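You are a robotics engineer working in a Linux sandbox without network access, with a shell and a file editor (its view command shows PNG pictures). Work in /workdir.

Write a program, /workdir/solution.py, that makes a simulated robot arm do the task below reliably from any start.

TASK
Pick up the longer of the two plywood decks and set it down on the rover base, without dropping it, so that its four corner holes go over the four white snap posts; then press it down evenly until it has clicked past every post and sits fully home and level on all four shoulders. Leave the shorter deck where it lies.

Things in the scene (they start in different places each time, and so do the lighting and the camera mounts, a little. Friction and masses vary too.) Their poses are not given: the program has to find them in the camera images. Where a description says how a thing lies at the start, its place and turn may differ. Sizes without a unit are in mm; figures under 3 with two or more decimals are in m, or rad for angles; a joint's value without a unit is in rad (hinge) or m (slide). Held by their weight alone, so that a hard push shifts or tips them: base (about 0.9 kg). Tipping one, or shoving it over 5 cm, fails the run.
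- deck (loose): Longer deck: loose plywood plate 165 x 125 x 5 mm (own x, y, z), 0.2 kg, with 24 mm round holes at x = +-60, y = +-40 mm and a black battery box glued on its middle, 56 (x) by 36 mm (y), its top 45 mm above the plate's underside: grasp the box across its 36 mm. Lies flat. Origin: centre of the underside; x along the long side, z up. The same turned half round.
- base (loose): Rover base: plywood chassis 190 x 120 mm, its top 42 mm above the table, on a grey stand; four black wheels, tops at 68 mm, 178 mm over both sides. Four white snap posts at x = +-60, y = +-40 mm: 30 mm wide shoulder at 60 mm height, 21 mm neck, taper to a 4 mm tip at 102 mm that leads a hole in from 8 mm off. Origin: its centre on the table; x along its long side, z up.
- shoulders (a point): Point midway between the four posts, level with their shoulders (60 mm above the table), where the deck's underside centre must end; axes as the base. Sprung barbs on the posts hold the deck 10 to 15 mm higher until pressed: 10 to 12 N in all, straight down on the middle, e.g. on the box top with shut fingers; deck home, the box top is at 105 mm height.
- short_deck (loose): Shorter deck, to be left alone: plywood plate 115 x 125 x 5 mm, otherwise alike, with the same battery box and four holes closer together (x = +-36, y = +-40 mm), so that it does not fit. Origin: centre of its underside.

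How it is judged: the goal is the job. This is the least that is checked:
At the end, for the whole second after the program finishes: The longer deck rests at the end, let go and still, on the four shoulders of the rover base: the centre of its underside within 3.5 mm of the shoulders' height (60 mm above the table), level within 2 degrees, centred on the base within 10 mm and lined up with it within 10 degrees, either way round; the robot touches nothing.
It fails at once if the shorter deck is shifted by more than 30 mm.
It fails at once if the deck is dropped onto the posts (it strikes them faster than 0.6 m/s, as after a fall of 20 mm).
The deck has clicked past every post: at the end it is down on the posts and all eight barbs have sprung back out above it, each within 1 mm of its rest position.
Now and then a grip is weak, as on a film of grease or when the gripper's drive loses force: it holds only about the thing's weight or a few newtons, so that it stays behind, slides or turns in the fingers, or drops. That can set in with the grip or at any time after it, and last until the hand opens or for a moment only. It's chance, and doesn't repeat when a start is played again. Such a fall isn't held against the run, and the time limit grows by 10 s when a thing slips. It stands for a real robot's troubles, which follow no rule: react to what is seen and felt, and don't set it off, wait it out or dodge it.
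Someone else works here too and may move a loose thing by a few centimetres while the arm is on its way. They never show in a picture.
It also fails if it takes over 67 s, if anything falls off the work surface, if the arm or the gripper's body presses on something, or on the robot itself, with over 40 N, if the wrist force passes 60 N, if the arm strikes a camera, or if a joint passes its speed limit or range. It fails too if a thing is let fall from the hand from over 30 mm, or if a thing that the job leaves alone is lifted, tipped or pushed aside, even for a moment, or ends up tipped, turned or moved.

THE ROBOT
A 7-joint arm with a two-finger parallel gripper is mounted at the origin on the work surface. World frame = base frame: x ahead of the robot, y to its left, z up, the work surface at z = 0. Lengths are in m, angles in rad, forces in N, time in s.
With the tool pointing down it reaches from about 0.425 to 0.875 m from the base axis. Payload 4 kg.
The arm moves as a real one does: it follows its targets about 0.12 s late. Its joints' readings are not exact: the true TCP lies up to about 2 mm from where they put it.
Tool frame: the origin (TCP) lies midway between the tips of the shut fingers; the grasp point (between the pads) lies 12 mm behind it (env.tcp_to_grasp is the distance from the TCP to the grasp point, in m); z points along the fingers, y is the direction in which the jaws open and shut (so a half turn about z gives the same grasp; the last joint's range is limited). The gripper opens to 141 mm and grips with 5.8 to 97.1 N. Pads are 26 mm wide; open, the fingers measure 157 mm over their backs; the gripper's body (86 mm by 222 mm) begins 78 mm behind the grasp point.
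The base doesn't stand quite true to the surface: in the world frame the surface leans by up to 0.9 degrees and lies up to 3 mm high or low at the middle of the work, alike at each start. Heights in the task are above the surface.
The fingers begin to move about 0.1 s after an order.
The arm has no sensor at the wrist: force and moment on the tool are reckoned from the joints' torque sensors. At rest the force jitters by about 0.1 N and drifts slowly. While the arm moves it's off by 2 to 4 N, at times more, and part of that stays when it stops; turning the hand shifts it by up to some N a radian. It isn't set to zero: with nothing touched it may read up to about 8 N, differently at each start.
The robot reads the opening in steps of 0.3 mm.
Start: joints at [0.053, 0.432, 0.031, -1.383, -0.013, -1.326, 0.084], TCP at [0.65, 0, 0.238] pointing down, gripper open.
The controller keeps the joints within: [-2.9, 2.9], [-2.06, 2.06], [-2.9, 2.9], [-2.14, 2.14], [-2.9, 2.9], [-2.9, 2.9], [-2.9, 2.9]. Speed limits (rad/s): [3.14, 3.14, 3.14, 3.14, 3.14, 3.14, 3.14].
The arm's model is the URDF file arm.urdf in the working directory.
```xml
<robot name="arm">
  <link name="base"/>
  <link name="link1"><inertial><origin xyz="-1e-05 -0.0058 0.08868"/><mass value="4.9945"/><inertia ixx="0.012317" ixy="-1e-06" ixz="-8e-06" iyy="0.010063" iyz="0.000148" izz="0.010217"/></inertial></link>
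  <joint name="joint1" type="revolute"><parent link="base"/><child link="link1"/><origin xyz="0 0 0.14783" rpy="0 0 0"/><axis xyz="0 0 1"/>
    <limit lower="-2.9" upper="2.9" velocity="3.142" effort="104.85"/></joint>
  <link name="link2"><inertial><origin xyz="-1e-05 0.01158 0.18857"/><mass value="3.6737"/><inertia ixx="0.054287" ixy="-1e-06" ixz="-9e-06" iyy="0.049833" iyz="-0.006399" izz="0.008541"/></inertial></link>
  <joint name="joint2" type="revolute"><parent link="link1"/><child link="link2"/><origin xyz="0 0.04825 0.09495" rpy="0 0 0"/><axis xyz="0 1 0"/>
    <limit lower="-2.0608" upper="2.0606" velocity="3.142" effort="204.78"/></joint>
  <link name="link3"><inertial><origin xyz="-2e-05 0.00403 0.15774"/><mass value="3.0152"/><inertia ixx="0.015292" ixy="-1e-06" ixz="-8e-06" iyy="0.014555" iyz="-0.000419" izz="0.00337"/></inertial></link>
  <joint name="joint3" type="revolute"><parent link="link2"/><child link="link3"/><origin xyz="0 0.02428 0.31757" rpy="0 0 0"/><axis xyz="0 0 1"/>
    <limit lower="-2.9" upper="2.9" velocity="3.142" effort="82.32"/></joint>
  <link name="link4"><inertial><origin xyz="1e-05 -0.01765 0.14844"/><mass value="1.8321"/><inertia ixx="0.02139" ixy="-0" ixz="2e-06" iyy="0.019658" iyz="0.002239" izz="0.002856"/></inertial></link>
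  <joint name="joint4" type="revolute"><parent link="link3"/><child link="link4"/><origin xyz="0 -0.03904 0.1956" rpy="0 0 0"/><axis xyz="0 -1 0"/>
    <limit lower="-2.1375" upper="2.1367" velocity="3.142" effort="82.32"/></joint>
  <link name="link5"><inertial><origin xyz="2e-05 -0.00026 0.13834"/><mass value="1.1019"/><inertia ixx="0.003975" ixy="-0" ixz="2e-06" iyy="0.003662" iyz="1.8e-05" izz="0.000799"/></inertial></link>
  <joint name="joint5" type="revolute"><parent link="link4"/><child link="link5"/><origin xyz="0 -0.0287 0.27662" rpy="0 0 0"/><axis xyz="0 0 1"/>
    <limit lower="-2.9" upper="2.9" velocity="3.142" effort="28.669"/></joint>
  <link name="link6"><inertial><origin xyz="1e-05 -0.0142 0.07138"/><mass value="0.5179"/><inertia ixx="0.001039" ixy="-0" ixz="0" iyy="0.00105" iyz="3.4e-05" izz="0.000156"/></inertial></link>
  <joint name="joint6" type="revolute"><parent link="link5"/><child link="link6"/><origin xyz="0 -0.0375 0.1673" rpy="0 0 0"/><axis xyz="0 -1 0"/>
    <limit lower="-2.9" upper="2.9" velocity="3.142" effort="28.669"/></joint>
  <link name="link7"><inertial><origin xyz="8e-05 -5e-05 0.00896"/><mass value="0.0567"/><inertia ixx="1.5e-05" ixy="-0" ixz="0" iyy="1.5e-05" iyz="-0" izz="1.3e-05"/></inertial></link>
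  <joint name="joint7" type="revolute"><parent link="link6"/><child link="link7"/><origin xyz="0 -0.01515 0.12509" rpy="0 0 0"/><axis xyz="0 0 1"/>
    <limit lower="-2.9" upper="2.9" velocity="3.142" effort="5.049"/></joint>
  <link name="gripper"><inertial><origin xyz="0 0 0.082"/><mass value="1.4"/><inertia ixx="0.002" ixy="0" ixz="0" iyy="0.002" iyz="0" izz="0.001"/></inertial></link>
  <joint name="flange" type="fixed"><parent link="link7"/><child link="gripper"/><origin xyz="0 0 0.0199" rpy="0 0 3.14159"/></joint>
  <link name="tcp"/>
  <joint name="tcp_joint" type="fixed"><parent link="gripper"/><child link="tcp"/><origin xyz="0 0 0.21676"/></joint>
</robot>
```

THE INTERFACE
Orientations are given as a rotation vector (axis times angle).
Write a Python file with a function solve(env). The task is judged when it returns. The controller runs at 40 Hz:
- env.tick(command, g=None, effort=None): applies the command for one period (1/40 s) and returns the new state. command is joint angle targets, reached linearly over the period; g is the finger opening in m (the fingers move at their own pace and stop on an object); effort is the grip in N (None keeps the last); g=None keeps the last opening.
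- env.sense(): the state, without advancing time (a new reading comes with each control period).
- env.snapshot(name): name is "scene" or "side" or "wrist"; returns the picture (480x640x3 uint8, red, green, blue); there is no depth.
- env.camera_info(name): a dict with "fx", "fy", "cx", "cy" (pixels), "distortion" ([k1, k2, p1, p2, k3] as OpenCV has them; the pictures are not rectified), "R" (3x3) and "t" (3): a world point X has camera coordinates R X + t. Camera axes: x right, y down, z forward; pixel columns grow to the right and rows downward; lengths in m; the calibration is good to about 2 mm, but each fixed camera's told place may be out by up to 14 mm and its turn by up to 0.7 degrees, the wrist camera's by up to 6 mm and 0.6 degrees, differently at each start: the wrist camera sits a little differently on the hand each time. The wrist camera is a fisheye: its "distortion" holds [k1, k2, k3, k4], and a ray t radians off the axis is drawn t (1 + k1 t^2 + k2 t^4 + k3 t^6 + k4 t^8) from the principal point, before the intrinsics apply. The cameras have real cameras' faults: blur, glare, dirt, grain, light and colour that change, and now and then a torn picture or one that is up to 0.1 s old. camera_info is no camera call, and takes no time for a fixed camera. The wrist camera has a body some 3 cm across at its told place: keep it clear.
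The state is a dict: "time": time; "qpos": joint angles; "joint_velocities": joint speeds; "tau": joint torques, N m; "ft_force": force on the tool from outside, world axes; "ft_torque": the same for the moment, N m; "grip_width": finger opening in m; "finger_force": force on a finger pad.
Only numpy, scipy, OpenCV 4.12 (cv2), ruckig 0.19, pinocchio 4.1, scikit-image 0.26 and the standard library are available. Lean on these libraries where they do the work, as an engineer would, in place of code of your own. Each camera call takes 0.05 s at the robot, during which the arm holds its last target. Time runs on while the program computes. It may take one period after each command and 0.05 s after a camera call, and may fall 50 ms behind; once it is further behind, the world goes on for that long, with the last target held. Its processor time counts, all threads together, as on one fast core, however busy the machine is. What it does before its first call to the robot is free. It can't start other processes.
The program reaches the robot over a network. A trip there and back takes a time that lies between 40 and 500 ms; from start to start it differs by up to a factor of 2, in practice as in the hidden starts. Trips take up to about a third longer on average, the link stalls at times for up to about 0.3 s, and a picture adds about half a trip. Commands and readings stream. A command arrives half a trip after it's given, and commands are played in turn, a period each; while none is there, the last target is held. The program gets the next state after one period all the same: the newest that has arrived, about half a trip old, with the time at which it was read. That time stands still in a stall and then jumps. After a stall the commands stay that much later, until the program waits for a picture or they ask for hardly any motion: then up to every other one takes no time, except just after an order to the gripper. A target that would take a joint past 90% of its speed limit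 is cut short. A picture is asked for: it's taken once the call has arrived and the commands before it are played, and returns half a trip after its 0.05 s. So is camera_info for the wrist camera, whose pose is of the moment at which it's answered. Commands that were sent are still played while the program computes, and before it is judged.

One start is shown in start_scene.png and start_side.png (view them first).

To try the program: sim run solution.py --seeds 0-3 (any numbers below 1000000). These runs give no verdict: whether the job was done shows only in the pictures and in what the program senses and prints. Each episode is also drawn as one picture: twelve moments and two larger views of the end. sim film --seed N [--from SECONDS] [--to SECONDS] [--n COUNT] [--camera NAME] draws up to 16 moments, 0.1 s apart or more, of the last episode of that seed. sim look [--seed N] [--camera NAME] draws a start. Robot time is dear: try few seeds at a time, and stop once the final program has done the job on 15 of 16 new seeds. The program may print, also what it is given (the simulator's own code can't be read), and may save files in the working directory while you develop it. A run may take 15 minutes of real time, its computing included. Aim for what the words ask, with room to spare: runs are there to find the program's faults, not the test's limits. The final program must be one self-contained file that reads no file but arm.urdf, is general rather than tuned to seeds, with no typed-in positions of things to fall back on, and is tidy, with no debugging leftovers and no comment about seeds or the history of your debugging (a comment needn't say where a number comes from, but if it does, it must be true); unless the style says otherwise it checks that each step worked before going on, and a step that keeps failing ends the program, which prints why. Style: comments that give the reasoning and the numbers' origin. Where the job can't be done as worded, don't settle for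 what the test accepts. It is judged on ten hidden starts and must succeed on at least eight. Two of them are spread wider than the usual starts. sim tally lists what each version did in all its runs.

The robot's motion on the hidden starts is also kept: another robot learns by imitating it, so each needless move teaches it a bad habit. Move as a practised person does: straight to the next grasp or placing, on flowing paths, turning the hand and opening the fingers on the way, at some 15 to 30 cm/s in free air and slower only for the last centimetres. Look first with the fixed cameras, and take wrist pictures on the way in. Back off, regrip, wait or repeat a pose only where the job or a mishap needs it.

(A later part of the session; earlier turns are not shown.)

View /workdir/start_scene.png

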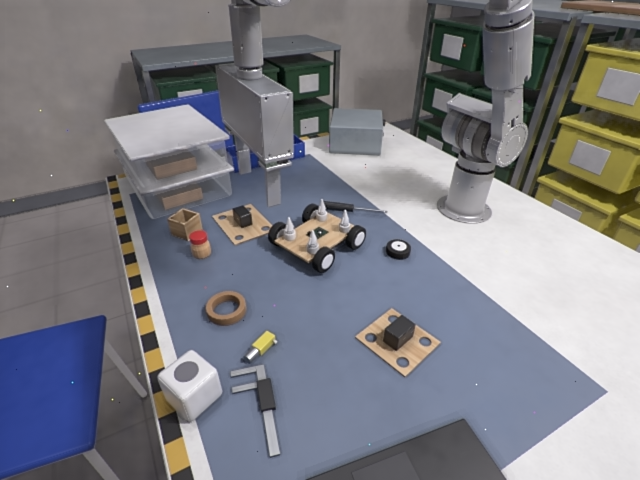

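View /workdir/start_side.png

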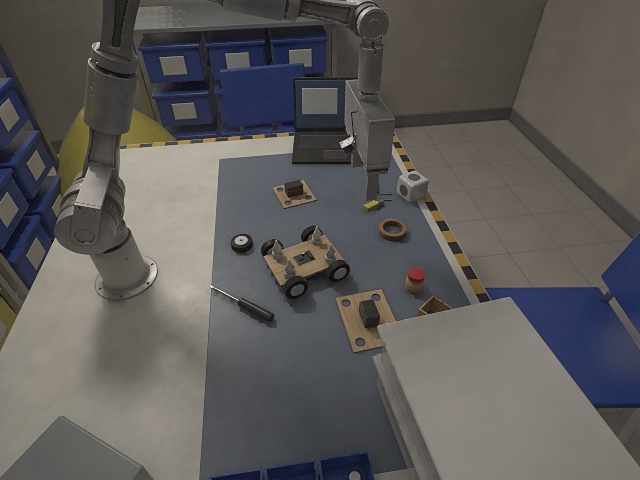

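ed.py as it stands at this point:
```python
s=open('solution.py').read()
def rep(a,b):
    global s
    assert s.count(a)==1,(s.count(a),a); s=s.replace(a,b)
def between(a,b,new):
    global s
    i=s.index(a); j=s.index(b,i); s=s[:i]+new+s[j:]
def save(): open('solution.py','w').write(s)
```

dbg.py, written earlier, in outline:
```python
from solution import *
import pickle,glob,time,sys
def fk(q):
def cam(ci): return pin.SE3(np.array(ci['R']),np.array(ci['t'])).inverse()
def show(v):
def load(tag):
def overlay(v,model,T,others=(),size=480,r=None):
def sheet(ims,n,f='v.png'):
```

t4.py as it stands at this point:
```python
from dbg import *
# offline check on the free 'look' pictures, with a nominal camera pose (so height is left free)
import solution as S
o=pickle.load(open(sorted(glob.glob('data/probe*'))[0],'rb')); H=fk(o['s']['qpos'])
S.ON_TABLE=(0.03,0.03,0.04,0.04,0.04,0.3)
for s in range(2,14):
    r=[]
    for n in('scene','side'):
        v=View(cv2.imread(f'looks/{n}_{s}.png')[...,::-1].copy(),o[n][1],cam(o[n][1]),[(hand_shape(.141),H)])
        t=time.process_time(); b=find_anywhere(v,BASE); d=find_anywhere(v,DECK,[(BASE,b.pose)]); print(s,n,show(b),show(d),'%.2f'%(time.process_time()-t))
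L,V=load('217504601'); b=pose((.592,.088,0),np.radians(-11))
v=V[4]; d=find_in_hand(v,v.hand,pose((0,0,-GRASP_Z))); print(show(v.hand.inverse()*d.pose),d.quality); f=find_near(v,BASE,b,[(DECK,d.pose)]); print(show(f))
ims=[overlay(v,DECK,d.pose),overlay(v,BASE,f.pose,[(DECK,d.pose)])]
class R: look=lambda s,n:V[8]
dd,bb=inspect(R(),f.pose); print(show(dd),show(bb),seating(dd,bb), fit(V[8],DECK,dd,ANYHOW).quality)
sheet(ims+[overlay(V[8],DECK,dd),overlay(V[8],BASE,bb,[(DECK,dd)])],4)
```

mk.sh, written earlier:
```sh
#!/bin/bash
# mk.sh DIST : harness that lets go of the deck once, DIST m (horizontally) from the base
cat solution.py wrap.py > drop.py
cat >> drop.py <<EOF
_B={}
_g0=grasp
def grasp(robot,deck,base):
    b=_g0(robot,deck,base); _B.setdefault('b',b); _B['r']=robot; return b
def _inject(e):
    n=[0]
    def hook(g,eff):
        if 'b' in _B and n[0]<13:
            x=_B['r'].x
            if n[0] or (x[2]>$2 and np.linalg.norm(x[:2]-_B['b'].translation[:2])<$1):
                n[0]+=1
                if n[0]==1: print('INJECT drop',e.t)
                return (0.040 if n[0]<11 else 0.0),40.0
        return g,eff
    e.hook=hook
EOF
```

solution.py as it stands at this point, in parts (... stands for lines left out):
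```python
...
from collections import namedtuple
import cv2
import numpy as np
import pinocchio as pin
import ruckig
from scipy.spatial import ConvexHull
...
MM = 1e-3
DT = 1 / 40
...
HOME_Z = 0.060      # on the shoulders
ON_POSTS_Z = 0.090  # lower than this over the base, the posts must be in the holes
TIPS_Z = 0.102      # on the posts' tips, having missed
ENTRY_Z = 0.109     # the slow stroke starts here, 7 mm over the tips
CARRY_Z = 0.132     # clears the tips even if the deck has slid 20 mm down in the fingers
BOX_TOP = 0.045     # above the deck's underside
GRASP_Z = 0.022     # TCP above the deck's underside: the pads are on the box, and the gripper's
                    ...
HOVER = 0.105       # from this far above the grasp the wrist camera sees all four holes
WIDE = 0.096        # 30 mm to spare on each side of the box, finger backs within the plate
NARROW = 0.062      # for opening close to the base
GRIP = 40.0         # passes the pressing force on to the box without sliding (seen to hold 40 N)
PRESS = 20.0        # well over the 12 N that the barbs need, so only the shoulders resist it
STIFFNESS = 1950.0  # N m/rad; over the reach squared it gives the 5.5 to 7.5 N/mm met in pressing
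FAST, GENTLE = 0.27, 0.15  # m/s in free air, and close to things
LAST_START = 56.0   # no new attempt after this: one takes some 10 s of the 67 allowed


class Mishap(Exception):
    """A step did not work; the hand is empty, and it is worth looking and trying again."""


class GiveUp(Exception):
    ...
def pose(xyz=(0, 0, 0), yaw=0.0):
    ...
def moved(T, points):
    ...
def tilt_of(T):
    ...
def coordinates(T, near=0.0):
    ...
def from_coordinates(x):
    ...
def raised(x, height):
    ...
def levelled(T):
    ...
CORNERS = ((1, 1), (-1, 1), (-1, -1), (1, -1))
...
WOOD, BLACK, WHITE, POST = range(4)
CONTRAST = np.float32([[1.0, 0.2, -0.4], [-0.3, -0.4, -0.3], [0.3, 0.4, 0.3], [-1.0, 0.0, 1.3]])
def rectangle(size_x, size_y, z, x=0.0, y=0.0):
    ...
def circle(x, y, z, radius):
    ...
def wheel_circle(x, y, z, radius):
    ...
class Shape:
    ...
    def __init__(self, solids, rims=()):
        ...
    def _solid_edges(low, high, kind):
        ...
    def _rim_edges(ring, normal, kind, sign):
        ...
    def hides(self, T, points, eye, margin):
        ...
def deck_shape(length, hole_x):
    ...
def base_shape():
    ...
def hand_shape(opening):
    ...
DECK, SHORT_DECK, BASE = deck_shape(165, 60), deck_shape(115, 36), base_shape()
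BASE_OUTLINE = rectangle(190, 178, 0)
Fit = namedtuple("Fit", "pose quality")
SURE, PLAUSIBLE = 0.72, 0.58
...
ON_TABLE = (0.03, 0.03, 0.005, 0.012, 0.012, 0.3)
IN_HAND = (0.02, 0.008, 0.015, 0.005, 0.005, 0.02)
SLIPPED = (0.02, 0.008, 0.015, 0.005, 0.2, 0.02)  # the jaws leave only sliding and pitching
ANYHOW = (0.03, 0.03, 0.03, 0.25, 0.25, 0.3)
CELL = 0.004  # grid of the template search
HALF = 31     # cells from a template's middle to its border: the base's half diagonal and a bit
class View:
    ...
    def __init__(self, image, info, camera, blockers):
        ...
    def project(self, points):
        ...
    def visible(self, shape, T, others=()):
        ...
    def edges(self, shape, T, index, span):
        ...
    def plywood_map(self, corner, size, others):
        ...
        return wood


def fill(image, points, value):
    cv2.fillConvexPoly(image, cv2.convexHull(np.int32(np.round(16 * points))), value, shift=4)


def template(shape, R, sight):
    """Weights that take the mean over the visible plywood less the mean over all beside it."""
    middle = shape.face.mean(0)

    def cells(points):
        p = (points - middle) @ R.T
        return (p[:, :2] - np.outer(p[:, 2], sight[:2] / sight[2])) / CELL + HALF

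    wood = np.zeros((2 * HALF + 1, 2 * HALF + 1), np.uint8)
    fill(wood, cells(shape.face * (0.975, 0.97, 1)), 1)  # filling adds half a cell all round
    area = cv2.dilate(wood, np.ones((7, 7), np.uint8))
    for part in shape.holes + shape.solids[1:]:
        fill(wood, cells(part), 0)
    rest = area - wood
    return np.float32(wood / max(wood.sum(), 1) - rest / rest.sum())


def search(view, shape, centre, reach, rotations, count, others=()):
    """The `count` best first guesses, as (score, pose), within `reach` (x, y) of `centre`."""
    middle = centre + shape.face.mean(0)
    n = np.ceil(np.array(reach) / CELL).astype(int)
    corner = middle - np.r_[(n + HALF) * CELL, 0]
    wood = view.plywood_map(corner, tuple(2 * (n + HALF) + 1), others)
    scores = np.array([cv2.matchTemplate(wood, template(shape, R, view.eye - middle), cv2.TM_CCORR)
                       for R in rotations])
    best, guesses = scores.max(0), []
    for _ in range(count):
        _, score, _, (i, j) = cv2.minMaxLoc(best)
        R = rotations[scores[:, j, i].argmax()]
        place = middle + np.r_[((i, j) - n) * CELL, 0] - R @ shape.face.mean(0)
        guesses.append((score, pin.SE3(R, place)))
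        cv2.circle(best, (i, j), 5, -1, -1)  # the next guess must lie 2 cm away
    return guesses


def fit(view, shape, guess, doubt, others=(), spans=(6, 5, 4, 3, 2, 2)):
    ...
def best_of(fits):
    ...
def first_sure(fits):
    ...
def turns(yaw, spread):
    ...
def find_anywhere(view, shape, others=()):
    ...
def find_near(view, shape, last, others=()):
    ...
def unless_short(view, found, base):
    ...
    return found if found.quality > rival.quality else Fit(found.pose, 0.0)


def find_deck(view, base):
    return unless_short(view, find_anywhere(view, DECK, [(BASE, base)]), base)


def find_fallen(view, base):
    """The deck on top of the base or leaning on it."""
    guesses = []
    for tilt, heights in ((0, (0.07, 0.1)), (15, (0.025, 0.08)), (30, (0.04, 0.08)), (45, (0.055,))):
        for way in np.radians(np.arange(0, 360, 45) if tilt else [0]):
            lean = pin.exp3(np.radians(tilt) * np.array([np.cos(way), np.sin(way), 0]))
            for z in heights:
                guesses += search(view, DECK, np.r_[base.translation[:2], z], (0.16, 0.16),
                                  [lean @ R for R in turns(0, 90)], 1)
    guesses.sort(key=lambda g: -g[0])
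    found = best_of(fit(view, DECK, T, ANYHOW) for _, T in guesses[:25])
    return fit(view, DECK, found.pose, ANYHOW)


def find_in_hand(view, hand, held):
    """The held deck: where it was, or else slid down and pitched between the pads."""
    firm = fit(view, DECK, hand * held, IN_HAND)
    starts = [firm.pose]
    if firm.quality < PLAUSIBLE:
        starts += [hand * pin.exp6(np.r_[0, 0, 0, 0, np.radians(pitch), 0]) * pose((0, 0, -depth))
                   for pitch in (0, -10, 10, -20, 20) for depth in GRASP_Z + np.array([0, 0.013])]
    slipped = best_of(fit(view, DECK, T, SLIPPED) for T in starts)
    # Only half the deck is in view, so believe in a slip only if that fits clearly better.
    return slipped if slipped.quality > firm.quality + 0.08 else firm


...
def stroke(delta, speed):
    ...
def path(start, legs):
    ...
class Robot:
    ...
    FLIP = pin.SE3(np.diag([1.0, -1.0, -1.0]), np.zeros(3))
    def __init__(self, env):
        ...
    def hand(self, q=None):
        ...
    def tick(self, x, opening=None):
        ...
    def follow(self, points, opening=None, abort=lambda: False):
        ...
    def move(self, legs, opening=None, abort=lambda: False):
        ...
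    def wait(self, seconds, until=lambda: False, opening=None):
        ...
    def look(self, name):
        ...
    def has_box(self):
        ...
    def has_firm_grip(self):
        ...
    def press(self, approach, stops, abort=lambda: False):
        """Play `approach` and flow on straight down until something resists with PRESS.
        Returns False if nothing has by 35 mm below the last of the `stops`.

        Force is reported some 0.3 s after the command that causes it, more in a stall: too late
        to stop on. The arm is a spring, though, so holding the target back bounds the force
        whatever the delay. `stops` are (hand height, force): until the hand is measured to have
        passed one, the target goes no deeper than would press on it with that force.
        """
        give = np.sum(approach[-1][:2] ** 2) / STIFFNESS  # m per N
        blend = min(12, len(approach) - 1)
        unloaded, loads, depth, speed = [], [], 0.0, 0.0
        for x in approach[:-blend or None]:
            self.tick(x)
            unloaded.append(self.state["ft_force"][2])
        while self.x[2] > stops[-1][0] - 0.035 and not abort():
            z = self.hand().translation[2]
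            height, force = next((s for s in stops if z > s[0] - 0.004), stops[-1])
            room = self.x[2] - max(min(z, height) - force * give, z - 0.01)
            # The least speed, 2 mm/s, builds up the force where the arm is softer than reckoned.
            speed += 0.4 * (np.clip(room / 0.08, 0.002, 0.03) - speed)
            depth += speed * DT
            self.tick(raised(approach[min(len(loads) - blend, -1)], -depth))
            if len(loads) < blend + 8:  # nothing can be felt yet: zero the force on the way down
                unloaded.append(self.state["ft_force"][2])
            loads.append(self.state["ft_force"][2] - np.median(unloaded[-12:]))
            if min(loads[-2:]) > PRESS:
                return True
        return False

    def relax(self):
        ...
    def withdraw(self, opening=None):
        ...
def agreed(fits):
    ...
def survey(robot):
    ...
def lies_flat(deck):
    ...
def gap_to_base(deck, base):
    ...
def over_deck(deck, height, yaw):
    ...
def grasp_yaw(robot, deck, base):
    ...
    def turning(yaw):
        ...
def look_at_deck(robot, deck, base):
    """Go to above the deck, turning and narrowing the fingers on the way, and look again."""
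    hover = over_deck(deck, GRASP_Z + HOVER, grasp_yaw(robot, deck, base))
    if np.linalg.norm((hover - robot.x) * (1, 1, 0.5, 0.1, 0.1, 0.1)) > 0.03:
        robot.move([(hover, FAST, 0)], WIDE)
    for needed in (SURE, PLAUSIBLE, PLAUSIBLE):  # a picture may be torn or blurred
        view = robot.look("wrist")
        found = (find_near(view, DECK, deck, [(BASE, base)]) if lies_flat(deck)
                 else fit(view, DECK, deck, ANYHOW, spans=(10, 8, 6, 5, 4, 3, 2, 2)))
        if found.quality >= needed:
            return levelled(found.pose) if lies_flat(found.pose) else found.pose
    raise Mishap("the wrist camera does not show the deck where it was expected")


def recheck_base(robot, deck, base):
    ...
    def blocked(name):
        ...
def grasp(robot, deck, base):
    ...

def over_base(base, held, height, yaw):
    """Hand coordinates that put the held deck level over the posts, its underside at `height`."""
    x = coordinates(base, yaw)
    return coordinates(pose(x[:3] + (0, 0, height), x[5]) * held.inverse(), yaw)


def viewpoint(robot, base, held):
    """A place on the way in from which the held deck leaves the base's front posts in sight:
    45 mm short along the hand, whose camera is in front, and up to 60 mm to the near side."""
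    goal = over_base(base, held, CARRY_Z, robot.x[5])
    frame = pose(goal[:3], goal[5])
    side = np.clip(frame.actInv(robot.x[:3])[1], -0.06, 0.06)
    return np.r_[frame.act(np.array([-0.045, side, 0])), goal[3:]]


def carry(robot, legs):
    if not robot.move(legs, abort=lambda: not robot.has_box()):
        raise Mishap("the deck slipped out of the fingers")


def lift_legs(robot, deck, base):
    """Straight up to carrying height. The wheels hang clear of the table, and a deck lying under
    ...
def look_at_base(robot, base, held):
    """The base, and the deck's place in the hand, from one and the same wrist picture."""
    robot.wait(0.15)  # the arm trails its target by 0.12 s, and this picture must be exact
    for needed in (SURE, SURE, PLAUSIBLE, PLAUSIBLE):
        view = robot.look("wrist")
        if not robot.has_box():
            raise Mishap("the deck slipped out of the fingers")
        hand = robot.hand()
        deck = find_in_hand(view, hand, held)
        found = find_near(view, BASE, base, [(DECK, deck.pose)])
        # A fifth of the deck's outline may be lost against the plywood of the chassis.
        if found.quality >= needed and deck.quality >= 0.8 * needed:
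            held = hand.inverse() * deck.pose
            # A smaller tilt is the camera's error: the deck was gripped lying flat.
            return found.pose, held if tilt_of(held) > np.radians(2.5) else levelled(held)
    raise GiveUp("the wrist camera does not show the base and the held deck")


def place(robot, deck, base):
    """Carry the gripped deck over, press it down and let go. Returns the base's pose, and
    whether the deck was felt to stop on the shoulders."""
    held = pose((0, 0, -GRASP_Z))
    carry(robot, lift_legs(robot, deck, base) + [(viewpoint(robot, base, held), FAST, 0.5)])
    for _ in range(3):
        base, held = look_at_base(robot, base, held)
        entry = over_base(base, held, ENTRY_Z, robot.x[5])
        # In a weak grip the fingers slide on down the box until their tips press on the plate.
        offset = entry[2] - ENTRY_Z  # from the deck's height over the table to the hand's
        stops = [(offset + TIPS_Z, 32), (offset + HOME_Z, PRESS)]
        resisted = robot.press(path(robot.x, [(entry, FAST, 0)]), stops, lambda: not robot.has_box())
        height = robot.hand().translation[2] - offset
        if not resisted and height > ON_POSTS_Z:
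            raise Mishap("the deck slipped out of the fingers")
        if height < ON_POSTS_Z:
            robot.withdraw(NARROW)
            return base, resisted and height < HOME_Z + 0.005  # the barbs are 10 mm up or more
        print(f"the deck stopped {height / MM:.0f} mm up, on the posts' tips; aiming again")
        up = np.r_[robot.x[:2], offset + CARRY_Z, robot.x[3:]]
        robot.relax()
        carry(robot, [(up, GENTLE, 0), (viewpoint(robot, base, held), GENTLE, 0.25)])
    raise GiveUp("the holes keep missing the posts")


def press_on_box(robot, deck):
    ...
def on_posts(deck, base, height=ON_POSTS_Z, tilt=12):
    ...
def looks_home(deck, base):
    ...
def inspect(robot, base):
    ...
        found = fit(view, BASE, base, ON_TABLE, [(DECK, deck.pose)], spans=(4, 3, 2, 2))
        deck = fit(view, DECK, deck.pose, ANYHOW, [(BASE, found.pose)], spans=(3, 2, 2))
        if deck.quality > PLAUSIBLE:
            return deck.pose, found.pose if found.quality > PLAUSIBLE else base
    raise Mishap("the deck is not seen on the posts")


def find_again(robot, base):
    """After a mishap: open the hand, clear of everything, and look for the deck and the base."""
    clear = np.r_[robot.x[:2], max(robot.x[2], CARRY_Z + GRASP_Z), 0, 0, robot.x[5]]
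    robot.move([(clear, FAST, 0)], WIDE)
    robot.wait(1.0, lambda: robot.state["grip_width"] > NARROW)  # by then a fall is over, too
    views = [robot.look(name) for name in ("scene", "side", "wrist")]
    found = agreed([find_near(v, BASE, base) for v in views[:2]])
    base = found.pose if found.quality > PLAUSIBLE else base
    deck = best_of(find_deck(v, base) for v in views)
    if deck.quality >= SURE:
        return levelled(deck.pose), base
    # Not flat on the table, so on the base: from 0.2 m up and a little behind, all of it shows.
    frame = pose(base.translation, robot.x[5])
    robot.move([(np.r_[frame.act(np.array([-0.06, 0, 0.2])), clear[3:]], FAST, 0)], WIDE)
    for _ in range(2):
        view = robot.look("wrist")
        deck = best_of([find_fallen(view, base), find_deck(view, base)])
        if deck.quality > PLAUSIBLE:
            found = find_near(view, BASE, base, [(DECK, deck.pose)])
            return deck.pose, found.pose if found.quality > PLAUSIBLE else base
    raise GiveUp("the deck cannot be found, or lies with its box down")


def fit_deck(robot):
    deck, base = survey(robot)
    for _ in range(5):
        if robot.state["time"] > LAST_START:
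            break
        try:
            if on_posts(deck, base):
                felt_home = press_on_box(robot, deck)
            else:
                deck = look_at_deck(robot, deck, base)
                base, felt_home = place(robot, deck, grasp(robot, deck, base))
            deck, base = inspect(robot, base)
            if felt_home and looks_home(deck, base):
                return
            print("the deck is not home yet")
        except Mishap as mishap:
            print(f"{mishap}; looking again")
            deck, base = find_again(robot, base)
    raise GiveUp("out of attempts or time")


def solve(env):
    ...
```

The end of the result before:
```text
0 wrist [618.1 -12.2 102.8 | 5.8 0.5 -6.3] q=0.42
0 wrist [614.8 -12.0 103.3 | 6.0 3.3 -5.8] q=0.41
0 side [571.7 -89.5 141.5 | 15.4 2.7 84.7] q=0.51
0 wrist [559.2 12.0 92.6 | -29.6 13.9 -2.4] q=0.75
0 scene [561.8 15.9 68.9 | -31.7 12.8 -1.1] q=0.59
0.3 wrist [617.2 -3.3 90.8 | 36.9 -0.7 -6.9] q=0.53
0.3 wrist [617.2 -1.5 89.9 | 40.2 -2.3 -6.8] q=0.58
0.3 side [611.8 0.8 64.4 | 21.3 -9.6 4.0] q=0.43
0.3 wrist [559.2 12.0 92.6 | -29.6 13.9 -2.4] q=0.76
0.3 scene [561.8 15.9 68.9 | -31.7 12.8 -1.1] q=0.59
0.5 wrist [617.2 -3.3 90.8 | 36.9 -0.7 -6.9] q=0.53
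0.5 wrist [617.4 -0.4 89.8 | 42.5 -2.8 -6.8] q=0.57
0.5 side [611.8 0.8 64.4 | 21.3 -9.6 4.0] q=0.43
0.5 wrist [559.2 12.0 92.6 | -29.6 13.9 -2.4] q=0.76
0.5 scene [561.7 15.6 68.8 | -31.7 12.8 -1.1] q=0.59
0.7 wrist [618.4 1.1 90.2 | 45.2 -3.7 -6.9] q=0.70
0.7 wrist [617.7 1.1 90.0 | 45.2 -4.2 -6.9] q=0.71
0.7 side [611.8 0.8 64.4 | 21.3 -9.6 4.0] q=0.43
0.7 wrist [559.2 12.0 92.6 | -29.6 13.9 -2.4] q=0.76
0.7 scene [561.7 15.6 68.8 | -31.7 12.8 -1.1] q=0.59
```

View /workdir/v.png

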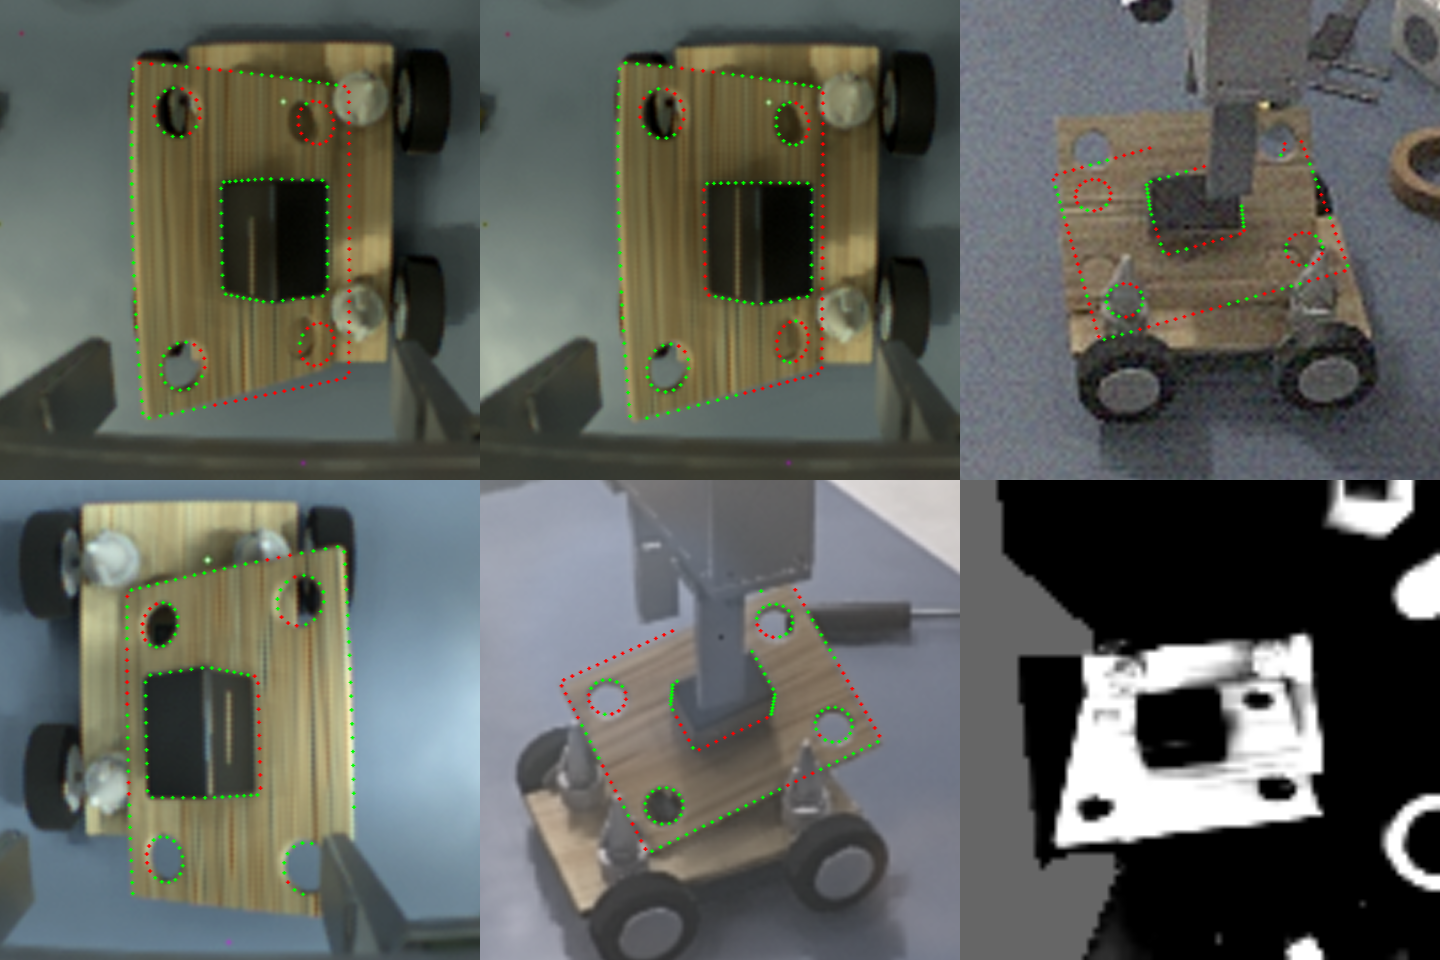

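```bash
cd /workdir; python - <<'E'
from ed import *
between("def template(","def search(",'''def template(shape, R, sight):
    """Weights that take the mean over the visible plywood, less the mean over what stands on it
    and what lies beside it. The former counts for half: it shows even against more plywood."""
    middle = shape.face.mean(0)

    def cells(points):
        p = (points - middle) @ R.T
        return (p[:, :2] - np.outer(p[:, 2], sight[:2] / sight[2])) / CELL + HALF

    wood, parts = np.zeros((2, 2 * HALF + 1, 2 * HALF + 1), np.uint8)
    fill(wood, cells(shape.face * (0.975, 0.97, 1)), 1)  # filling adds half a cell all round
    area = cv2.dilate(wood, np.ones((7, 7), np.uint8))
    for hole in shape.holes:
        fill(wood, cells(hole), 0)
    for solid in shape.solids[1:]:
        fill(parts, cells(solid), 1)
    wood[parts > 0] = 0
    wood, parts, beside = (a / max(a.sum(), 1) for a in (wood, parts, area - wood))
    return np.float32(wood - (parts + beside) / 2)


''')
between("def find_fallen(","def find_in_hand",'''def fit_askew(view, guess):
    """The deck at any tilt. The fit tends to stick short of the true tilt, so rock it loose."""
    found = fit(view, DECK, guess, ANYHOW, spans=(10, 8, 6, 5, 4, 3, 2, 2))
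    for _ in range(4):
        rocked = best_of(fit(view, DECK, found.pose * pin.exp6(0.12 * way), ANYHOW)
                         for way in np.vstack([np.eye(6)[3:5], -np.eye(6)[3:5]]))
        if rocked.quality < found.quality + 0.01:
            break
        found = rocked
    return found


def find_fallen(view, centre):
    """The deck lying on something or leaning on it, within 16 cm of `centre`."""
    short = find_anywhere(view, SHORT_DECK)
    others = [(SHORT_DECK, short.pose)] if short.quality > SURE else []
    guesses = []
    # For each tilt: heights with one edge on the table, and on top of the base.
    for tilt, heights in {0: (0.07, 0.1), 15: (0.02, 0.08), 30: (0.04, 0.085),
                          45: (0.05, 0.09)}.items():
        for way in np.radians(np.arange(0, 360, 45) if tilt else [0]):
            lean = pin.exp3(np.radians(tilt) * np.array([np.cos(way), np.sin(way), 0]))
            for z in heights:
                guesses += search(view, DECK, np.r_[centre, z], (0.16, 0.16),
                                  [lean @ R for R in turns(0, 90)], 1, others)
    guesses.sort(key=lambda guess: -guess[0])
    fits = sorted((fit(view, DECK, T, ANYHOW) for _, T in guesses[:30]), key=lambda f: -f.quality)
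    return best_of(fit_askew(view, f.pose) for f in fits[:3])


''')
between('''    """The held deck: where''',"    slipped = best_of",'''    """The held deck: where it was, or else gripped off centre, slid down or pitched."""
    firm = fit(view, DECK, hand * held, IN_HAND)
    starts = [firm.pose]
    if firm.quality < PLAUSIBLE:
        starts += [hand * pin.exp6(np.r_[0, 0, 0, 0, np.radians(pitch), 0]) * pose((x, 0, -depth))
                   for x, pitch in ((0, 0), (-0.02, 0), (-0.01, 0), (0.01, 0), (0.02, 0),
                                    (0, -20), (0, -10), (0, 10), (0, 20))
                   for depth in (GRASP_Z, GRASP_Z + 0.013)]
''')
rep("else fit(view, DECK, deck, ANYHOW, spans=(10, 8, 6, 5, 4, 3, 2, 2)))","else fit_askew(view, deck))")
rep('''    for needed in (SURE, PLAUSIBLE, PLAUSIBLE):  # a picture may be torn or blurred
''','''    # A picture may be torn or blurred. Against the chassis, less of the outline shows at best.
    for needed in (SURE if lies_flat(deck) else PLAUSIBLE, PLAUSIBLE, PLAUSIBLE):
''')
between("        give = np.sum(","    def relax",'''        blend = 12  # periods for which the approach and the downward stroke overlap
        if not self.follow(approach[:-blend], abort=abort):
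            return False
        give = np.sum(self.x[:2] ** 2) / STIFFNESS  # m per N
        unloaded, loads, depth, speed = [], [0.0], 0.0, 0.0
        while self.x[2] > stops[-1][0] - 0.035 and not abort():
            z = self.hand().translation[2]
            height, force = next((s for s in stops if z > s[0] - 0.004), stops[-1])
            # Once the barbs are felt the end is near, even if the deck has slid in the fingers.
            lead = 35 * give if max(loads) > 5 else 0.01
            room = self.x[2] - max(min(z, height) - force * give, z - lead)
            # The least speed, 2 mm/s, builds up the force where the arm is softer than reckoned.
            speed += 0.4 * (np.clip(room / 0.08, 0.002, 0.03) - speed)
            depth += speed * DT
            self.tick(raised(approach[min(len(loads) - 1 - blend, -1)], -depth))
            if len(loads) <= blend + 8:  # nothing can be felt yet: zero the force on the way down
                unloaded.append(self.state["ft_force"][2])
            loads.append(self.state["ft_force"][2] - np.median(unloaded[-12:]))
            if min(loads[-2:]) > PRESS:
                return True
        return False

''')
between("def viewpoint(","def carry(",'''def viewpoint(robot, base, held):
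    """A place on the way in from which the held deck leaves two posts and two wheels in sight:
    100 mm to the near side, or 45 mm short along the hand (its camera is in front), or between."""
    goal = over_base(base, held, CARRY_Z, robot.x[5])
    frame = pose(goal[:3], goal[5])
    ahead, aside, _ = frame.actInv(robot.x[:3])
    short = np.clip(max(-ahead, 0.1 - abs(aside)), 0, 0.045)
    return np.r_[frame.act(np.array([-short, np.clip(aside, short - 0.1, 0.1 - short), 0])), goal[3:]]


''')
rep("        if not resisted and height > ON_POSTS_Z:\n","        if not robot.has_box():\n")
between("def find_again(","def fit_deck",'''def find_again(robot, base):
    """After a mishap: get the hand clear and open, and look for the deck and the base."""
    beside_base = np.linalg.norm(robot.x[:2] - base.translation[:2]) < 0.2
    over_base_now = np.linalg.norm(robot.x[:2] - base.translation[:2]) < 0.09
    centre = base.translation[:2] if beside_base else robot.x[:2]
    # From 0.2 m up and a little behind, the wrist camera sees all round `centre`.
    vantage = np.r_[pose((*centre, 0.2), robot.x[5]).act(np.array([-0.06, 0, 0])), 0, 0, robot.x[5]]
    height = 0.19 if over_base_now else GRASP_Z + HOVER  # a deck on the base may stand 0.15 m high
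    points = path(robot.x, [(np.r_[robot.x[:2], max(robot.x[2], height), vantage[3:]], FAST, 0)])
    robot.follow(points[:10])  # the tips may be resting on the box, and would drag it by opening
    robot.follow(points[10:], WIDE)
    robot.wait(1.0, lambda: robot.state["grip_width"] > NARROW, WIDE)  # by then a fall is over
    views = [robot.look(name) for name in ("scene", "side", "wrist")]
    found = agreed([find_near(v, BASE, base) for v in views[:2]])
    base = found.pose if found.quality > PLAUSIBLE else base
    deck = best_of(find_deck(v, base) for v in views)
    if deck.quality >= SURE:
        return levelled(deck.pose), base
    robot.move([(vantage, FAST, 0)])
    for needed in (PLAUSIBLE, PLAUSIBLE, 0.5):
        view = robot.look("wrist")
        deck = best_of([find_fallen(view, centre), find_deck(view, base)])
        if deck.quality > needed:
            found = find_near(view, BASE, base, [(DECK, deck.pose)])
            return deck.pose, found.pose if found.quality > PLAUSIBLE else base
    raise GiveUp("the deck cannot be found, or lies with its box down")


''')
rep('''    beside_base = np.linalg.norm(robot.x[:2] - base.translation[:2]) < 0.2
    over_base_now = np.linalg.norm(robot.x[:2] - base.translation[:2]) < 0.09
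    centre = base.translation[:2] if beside_base else robot.x[:2]
''','''    distance = np.linalg.norm(robot.x[:2] - base.translation[:2])
    centre = base.translation[:2] if distance < 0.2 else robot.x[:2]  # where the deck may lean
''')
rep("0.19 if over_base_now else","0.19 if distance < 0.07 else")
rep("LAST_START = 56.0   # no new attempt after this: one takes some 10 s of the 67 allowed","LAST_START = 54.0   # no new attempt after this: one takes some 12 s of the 67 allowed")
save()
E
cat > t12.py <<'E'
from dbg import *
L,V=load('d5eda1eb'); L2,V2=load('71037bb8')
for v,c in((V[-1],(.627,-.019)),(V[-2],(.627,-.019)),(V2[8],(.592,.035))):
    t=time.process_time(); print(show(find_fallen(v,c)),time.process_time()-t)
E
export OMP_NUM_THREADS=1; python t12.py; python t4.py 2>&1 | cut -c1-130 | head -27
./mk.sh 0.035 0.1; sim run drop.py --seeds 17; ./mk.sh 0.015 0.1; sim run drop.py --seeds 18; ./mk.sh 0.05 0.1; sim run drop.py --seeds 19
```

```text
[618.4 1.1 90.2 | 45.1 -3.7 -6.8] q=0.71 1.3662436369999997
[617.7 1.1 90.0 | 45.2 -4.1 -6.9] q=0.72 1.1942300980000002
[559.2 12.0 92.6 | -29.6 13.9 -2.4] q=0.76 1.205710452
2 scene [519.8 -0.3 -44.6 | 1.8 1.8 -6.0] q=0.80 [583.6 174.1 -39.1 | 1.8 1.8 -67.9] q=0.95 0.09
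2 side [544.9 29.0 -11.0 | 2.1 1.9 -5.8] q=0.85 [607.4 201.1 -3.6 | 1.6 2.1 -68.1] q=0.94 0.08
3 scene [563.5 80.7 -33.3 | 0.7 1.2 -12.2] q=0.88 [475.9 -265.4 -27.1 | 0.8 0.6 2.5] q=0.92 0.08
3 side [597.0 74.1 -4.2 | 0.3 2.2 -12.6] q=0.89 [500.6 -285.0 -0.7 | 0.3 2.2 1.2] q=0.96 0.08
4 scene [595.1 -48.2 -45.7 | 1.4 1.0 -8.4] q=0.84 [481.3 187.0 -36.6 | 1.6 1.1 -82.3] q=0.96 0.08
4 side [616.7 -7.2 -26.0 | 0.6 1.8 -13.3] q=0.90 [523.0 232.3 -15.0 | 0.7 2.0 -87.4] q=0.94 0.08
5 scene [480.3 86.8 -34.7 | 0.1 -0.0 -11.4] q=0.81 [402.1 399.9 -31.1 | 0.4 -0.0 -78.5] q=0.96 0.08
5 side [504.4 69.7 -20.2 | -0.0 0.7 -8.1] q=0.84 [408.3 370.2 -13.6 | -0.3 0.7 -75.1] q=0.94 0.08
6 scene [536.2 -150.2 -31.0 | -0.0 1.2 -5.8] q=0.82 [448.8 250.3 -27.8 | 0.1 1.2 -88.3] q=0.96 0.08
6 side [545.0 -135.1 -19.2 | 0.2 2.9 -8.5] q=0.93 [477.6 265.9 -13.4 | -0.2 3.0 88.7] q=0.96 0.08
7 scene [558.4 142.0 -16.2 | 2.0 1.8 -12.3] q=0.86 [437.2 -346.6 -26.0 | 1.8 2.0 -40.4] q=0.88 0.09
7 side [589.3 137.0 -14.5 | 0.1 0.9 -11.2] q=0.88 [471.7 -363.1 -13.3 | 0.1 0.5 -39.4] q=0.96 0.08
8 scene [598.1 10.6 -50.8 | 3.4 0.2 12.8] q=0.82 [443.1 285.2 -35.3 | 3.2 -0.0 -1.1] q=0.84 0.08
8 side [596.3 1.1 -32.4 | 0.3 1.6 9.1] q=0.88 [461.4 287.2 -26.1 | 0.7 1.3 -4.9] q=0.96 0.08
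9 scene [476.9 -82.5 -42.2 | 2.0 0.2 9.1] q=0.80 [409.7 261.4 -27.5 | 1.6 -0.2 -0.4] q=0.94 0.08
9 side [483.8 -83.2 -16.1 | 1.1 2.8 8.7] q=0.85 [418.1 261.9 -4.5 | 1.1 2.8 -1.2] q=0.96 0.08
10 scene [601.3 35.4 -24.4 | 0.1 1.1 -16.6] q=0.84 [361.2 -348.3 -14.7 | 0.0 0.6 -41.0] q=0.81 0.08
10 side [624.8 52.1 -21.8 | 1.4 2.8 -17.1] q=0.85 [376.4 -339.5 -18.0 | 1.1 2.9 -41.9] q=0.94 0.08
11 scene [609.9 -96.3 -44.0 | 1.0 0.5 -20.2] q=0.86 [375.5 365.4 -31.1 | 1.1 0.4 65.5] q=0.89 0.08
11 side [639.5 -64.3 -33.4 | 0.7 1.6 -22.0] q=0.89 [420.1 393.8 -13.3 | 0.4 1.5 63.7] q=0.92 0.08
12 scene [464.2 -32.8 -57.3 | 0.9 -0.1 -15.8] q=0.80 [430.4 -256.6 -51.4 | 1.9 -0.2 -49.9] q=0.75 0.08
12 side [487.4 -34.4 -24.1 | 0.7 1.1 -12.0] q=0.90 [460.9 -278.2 -21.2 | 0.2 0.9 -46.1] q=0.96 0.08
13 scene [600.3 -55.1 -51.6 | 1.6 1.0 -4.9] q=0.83 [536.2 -283.7 -47.0 | 1.9 0.1 9.8] q=0.84 0.08
13 side [602.9 -41.0 -34.5 | 0.3 2.3 -7.1] q=0.85 [522.0 -284.5 -31.3 | 0.3 2.4 6.3] q=0.96 0.08
[-2.6 1.8 -20.6 | 0.0 -0.0 0.4] 0.8249869
[591.9 88.3 1.1 | 0.0 0.8 -13.0] q=0.83
Traceback (most recent call last):
seed 17: ran (13.81 s, 0.48 s of it while the program computed)
  peaks (forces smoothed over 0.04 s; joint_speed as a share of its limit): {'wrist_N': 30.37, 'joint_speed': 0.16}
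  printed:
      0.4 find_anywhere [635.1 -19.0 -1.2 | 0.1 0.5 -5.0] q=0.83 
      0.4 find_anywhere [614.5 -26.8 -2.4 | 0.2 0.4 -5.2] q=0.87 
      0.4 find_anywhere [423.0 347.6 4.1 | -0.1 0.4 3.4] q=0.96 
      0.4 unless_short [423.0 347.6 4.1 | -0.1 0.4 3.4] q=0.96 
      0.4 find_anywhere [403.3 343.1 -0.0 | 0.1 0.3 2.9] q=0.96 
      0.4 unless_short [403.3 343.1 -0.0 | 0.1 0.3 2.9] q=0.96 
      3.2 find_near [416.6 347.6 5.6 | -0.1 0.1 1.3] q=0.89 
      3.2 look_at_deck [416.6 347.6 5.6 | 0.0 0.0 1.3] 
      gap 213
      4.7 find_near [635.3 -18.5 -0.7 | 0.1 0.5 -5.0] q=0.83 
      4.7 find_near [422.3 347.1 2.4 | 0.0 0.1 3.4] q=0.92 
      gap 209
      8.0 find_in_hand [591.0 47.8 137.6 | 0.1 0.0 -5.2] q=0.72 
      8.0 find_near [626.8 -22.5 -0.7 | 0.4 0.4 -6.7] q=0.89 
      8.0 look_at_base [626.8 -22.5 -0.7 | 0.4 0.4 -6.7] [1.3 3.8 -19.0 | 0.0 0.0 -0.4] 
    INJECT drop 8.5083
      11.1 press True [624.1 -25.9 82.6 | 0.0 0.2 -6.3] F=[-0.1  2.4 22.2]
      12.5 inspect [628.7 -24.3 64.4 | 0.3 1.6 -6.2] [629.2 -22.1 -0.9 | 0.5 0.4 -6.2] 
      12.5 looks_home True [-0.7 -1.6 65.3 | -0.4 1.2 -0.0]
    the deck is home on all four shoulders
    log faaa45b2
seed 17 drawn, picture: /workdir/pics/film_18_17.png
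1 run
seed 18: ran (18.88 s, 1.46 s of it while the program computed)
  peaks (forces smoothed over 0.04 s; joint_speed as a share of its limit): {'wrist_N': 27.03, 'joint_speed': 0.31}; upsets: ['deck was moved 35 mm at 2.0 s']
  printed:
      0.5 find_anywhere [593.6 75.4 -13.0 | 0.5 0.1 -17.2] q=0.87 
      0.5 find_anywhere [593.0 84.2 4.4 | 0.6 0.2 -16.7] q=0.89 
      0.5 find_anywhere [441.9 256.9 -7.9 | 0.3 0.2 -35.7] q=0.95 
      0.5 unless_short [441.9 256.9 -7.9 | 0.3 0.2 -35.7] q=0.95 
      0.5 find_anywhere [438.0 270.1 4.9 | 0.9 0.3 -35.6] q=0.91 
      0.5 unless_short [438.0 270.1 4.9 | 0.9 0.3 -35.6] q=0.91 
      3.1 find_near [469.2 269.2 5.1 | 0.1 0.5 -37.1] q=0.96 
      3.1 look_at_deck [469.2 269.2 5.1 | 0.0 0.0 -37.1] 
      gap 11
      4.6 find_near [593.7 75.7 -12.8 | 0.5 0.1 -17.2] q=0.87 
      4.6 find_near [472.9 273.8 -7.1 | 0.4 0.1 -35.8] q=0.90 
      gap 14
      7.2 find_in_hand [563.1 140.3 132.6 | 0.1 0.1 -17.0] q=0.80 
      7.2 find_near [591.9 70.3 -0.4 | 0.4 0.5 -18.2] q=0.83 
      7.2 look_at_base [591.9 70.3 -0.4 | 0.4 0.5 -18.2] [0.5 0.9 -20.9 | 0.0 0.0 -0.1] 
    INJECT drop 7.8167
      8.4 press False [593.3 68.6 125.7 | 0.0 -0.2 -18.3] F=[-0.6 -3.8  0.3]
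    the deck slipped out of the fingers; looking again
      10.1 find_near [594.8 76.3 -10.3 | -0.1 0.3 -17.3] q=0.52 
      10.1 find_near [593.6 83.5 4.0 | 0.6 0.2 -16.7] q=0.55 
      10.1 find_anywhere [458.5 -349.6 -2.7 | 0.4 0.1 14.3] q=0.67 
      10.1 unless_short [458.5 -349.6 -2.7 | 0.4 0.1 14.3] q=0.00 
      10.1 find_anywhere [467.5 -344.5 -1.6 | -0.1 0.0 -76.2] q=0.30 
      10.1 unless_short [467.5 -344.5 -1.6 | -0.1 0.0 -76.2] q=0.00 
      10.1 find_anywhere [442.8 -374.5 -2.3 | -0.1 0.1 13.5] q=0.51 
      10.1 unless_short [442.8 -374.5 -2.3 | -0.1 0.1 13.5] q=0.00 
      11.6 find_anywhere [464.5 -369.3 -2.1 | 0.1 0.4 12.9] q=0.89 
      11.6 find_fallen [592.5 68.5 78.3 | 1.4 1.6 -18.1] q=0.94 
      11.6 find_anywhere [463.5 -397.2 -11.1 | 0.3 -0.6 -76.8] q=0.40 
      11.6 unless_short [463.5 -397.2 -11.1 | 0.3 -0.6 -76.8] q=0.00 
      11.6 find_near [592.7 70.6 -0.0 | 0.2 0.2 -18.2] q=0.90 
      16.2 press True [592.8 67.0 103.6 | -0.0 0.2 -18.0] F=[-5.9 -0.6 23.4]
      17.5 inspect [593.1 70.0 65.4 | -0.2 0.2 -18.1] [593.7 71.9 0.3 | 0.3 0.3 -18.1] 
      17.5 looks_home True [-0.5 -1.8 65.1 | -0.5 -0.3 -0.1]
    the deck is home on all four shoulders
    log f005bdf4
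seed 18 drawn, picture: /workdir/pics/film_19_18.png
1 run
seed 19: ran (22.29 s, 1.43 s of it while the program computed)
  peaks (forces smoothed over 0.04 s; joint_speed as a share of its limit): {'wrist_N': 24.82, 'joint_speed': 0.38}
  printed:
      0.4 find_anywhere [627.7 31.0 -3.6 | 0.2 0.6 -17.2] q=0.84 
      0.4 find_anywhere [636.8 28.4 -1.8 | 0.4 0.2 -17.3] q=0.89 
      0.4 find_anywhere [514.1 327.1 2.1 | -0.0 0.7 -55.1] q=0.96 
      0.4 unless_short [514.1 327.1 2.1 | -0.0 0.7 -55.1] q=0.96 
      0.4 find_anywhere [523.0 323.8 1.5 | 0.6 0.0 -55.7] q=0.96 
      0.4 unless_short [523.0 323.8 1.5 | 0.6 0.0 -55.7] q=0.96 
      2.8 find_near [524.3 325.1 0.2 | -0.1 0.3 -57.4] q=0.96 
      2.8 look_at_deck [524.3 325.1 0.2 | 0.0 0.0 -57.4] 
      gap 94
      4.2 find_near [627.8 31.3 -3.3 | 0.1 0.6 -17.2] q=0.84 
      4.2 find_near [514.3 327.3 2.1 | 0.1 0.5 -55.0] q=0.93 
      gap 98
      7.1 find_in_hand [612.1 98.3 127.4 | -0.0 0.1 -17.8] q=0.76 
      7.1 find_near [633.7 32.4 -5.4 | 0.5 0.1 -18.9] q=0.85 
      7.1 look_at_base [633.7 32.4 -5.4 | 0.5 0.1 -18.9] [1.3 2.6 -21.8 | 0.0 0.0 -0.7] 
    INJECT drop 7.4833
      8.0 press False [631.2 40.3 129.0 | 0.2 -0.3 -18.1] F=[-2.   2.3  8.5]
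    the deck slipped out of the fingers; looking again
      9.6 find_near [630.7 7.5 -3.9 | 0.2 0.6 -18.8] q=0.62 
      9.6 find_near [639.6 4.7 -2.7 | 0.2 0.2 -19.0] q=0.65 
      9.6 find_anywhere [861.4 -259.6 2.6 | -0.2 0.2 0.2] q=0.25 
      9.6 unless_short [861.4 -259.6 2.6 | -0.2 0.2 0.2] q=0.25 
      9.6 find_anywhere [455.9 -312.3 -1.2 | -0.1 0.1 85.8] q=0.28 
      9.6 unless_short [455.9 -312.3 -1.2 | -0.1 0.1 85.8] q=0.00 
      9.6 find_anywhere [414.8 -316.0 -3.5 | 0.1 0.1 -5.1] q=0.73 
      9.6 unless_short [414.8 -316.0 -3.5 | 0.1 0.1 -5.1] q=0.00 
      11.0 find_anywhere [435.2 -321.2 -4.8 | 0.0 0.2 -5.2] q=0.96 
      11.0 find_fallen [617.6 42.3 85.9 | 24.1 13.4 -23.1] q=0.89 
      11.0 find_anywhere [428.4 -347.3 -14.1 | 0.1 -0.8 85.9] q=0.33 
      11.0 unless_short [428.4 -347.3 -14.1 | 0.1 -0.8 85.9] q=0.00 
      11.0 find_near [635.8 6.0 -4.7 | 0.5 0.1 -20.9] q=0.77 
      13.2 look_at_deck [622.1 46.8 89.4 | 23.2 13.7 -22.5] 
      16.7 find_in_hand [604.8 50.2 126.2 | 0.0 0.1 -21.5] q=0.72 
      16.7 find_near [637.6 6.5 -5.0 | 0.6 0.1 -20.8] q=0.79 
      16.7 look_at_base [637.6 6.5 -5.0 | 0.6 0.1 -20.8] [0.5 2.9 -23.2 | 0.0 0.0 -0.6] 
      19.6 press True [636.7 3.0 80.4 | 0.0 -0.0 -20.3] F=[-3.3 -3.7 23.1]
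      20.9 inspect [638.2 7.4 59.9 | 1.1 1.5 -20.4] [638.1 7.3 -4.4 | 0.6 0.0 -20.9] 
      20.9 looks_home True [-0.2 0.6 64.3 | -0.0 1.6 0.5]
    the deck is home on all four shoulders
    log a5c836e5
seed 19 drawn, picture: /workdir/pics/film_20_19.png
1 run
```

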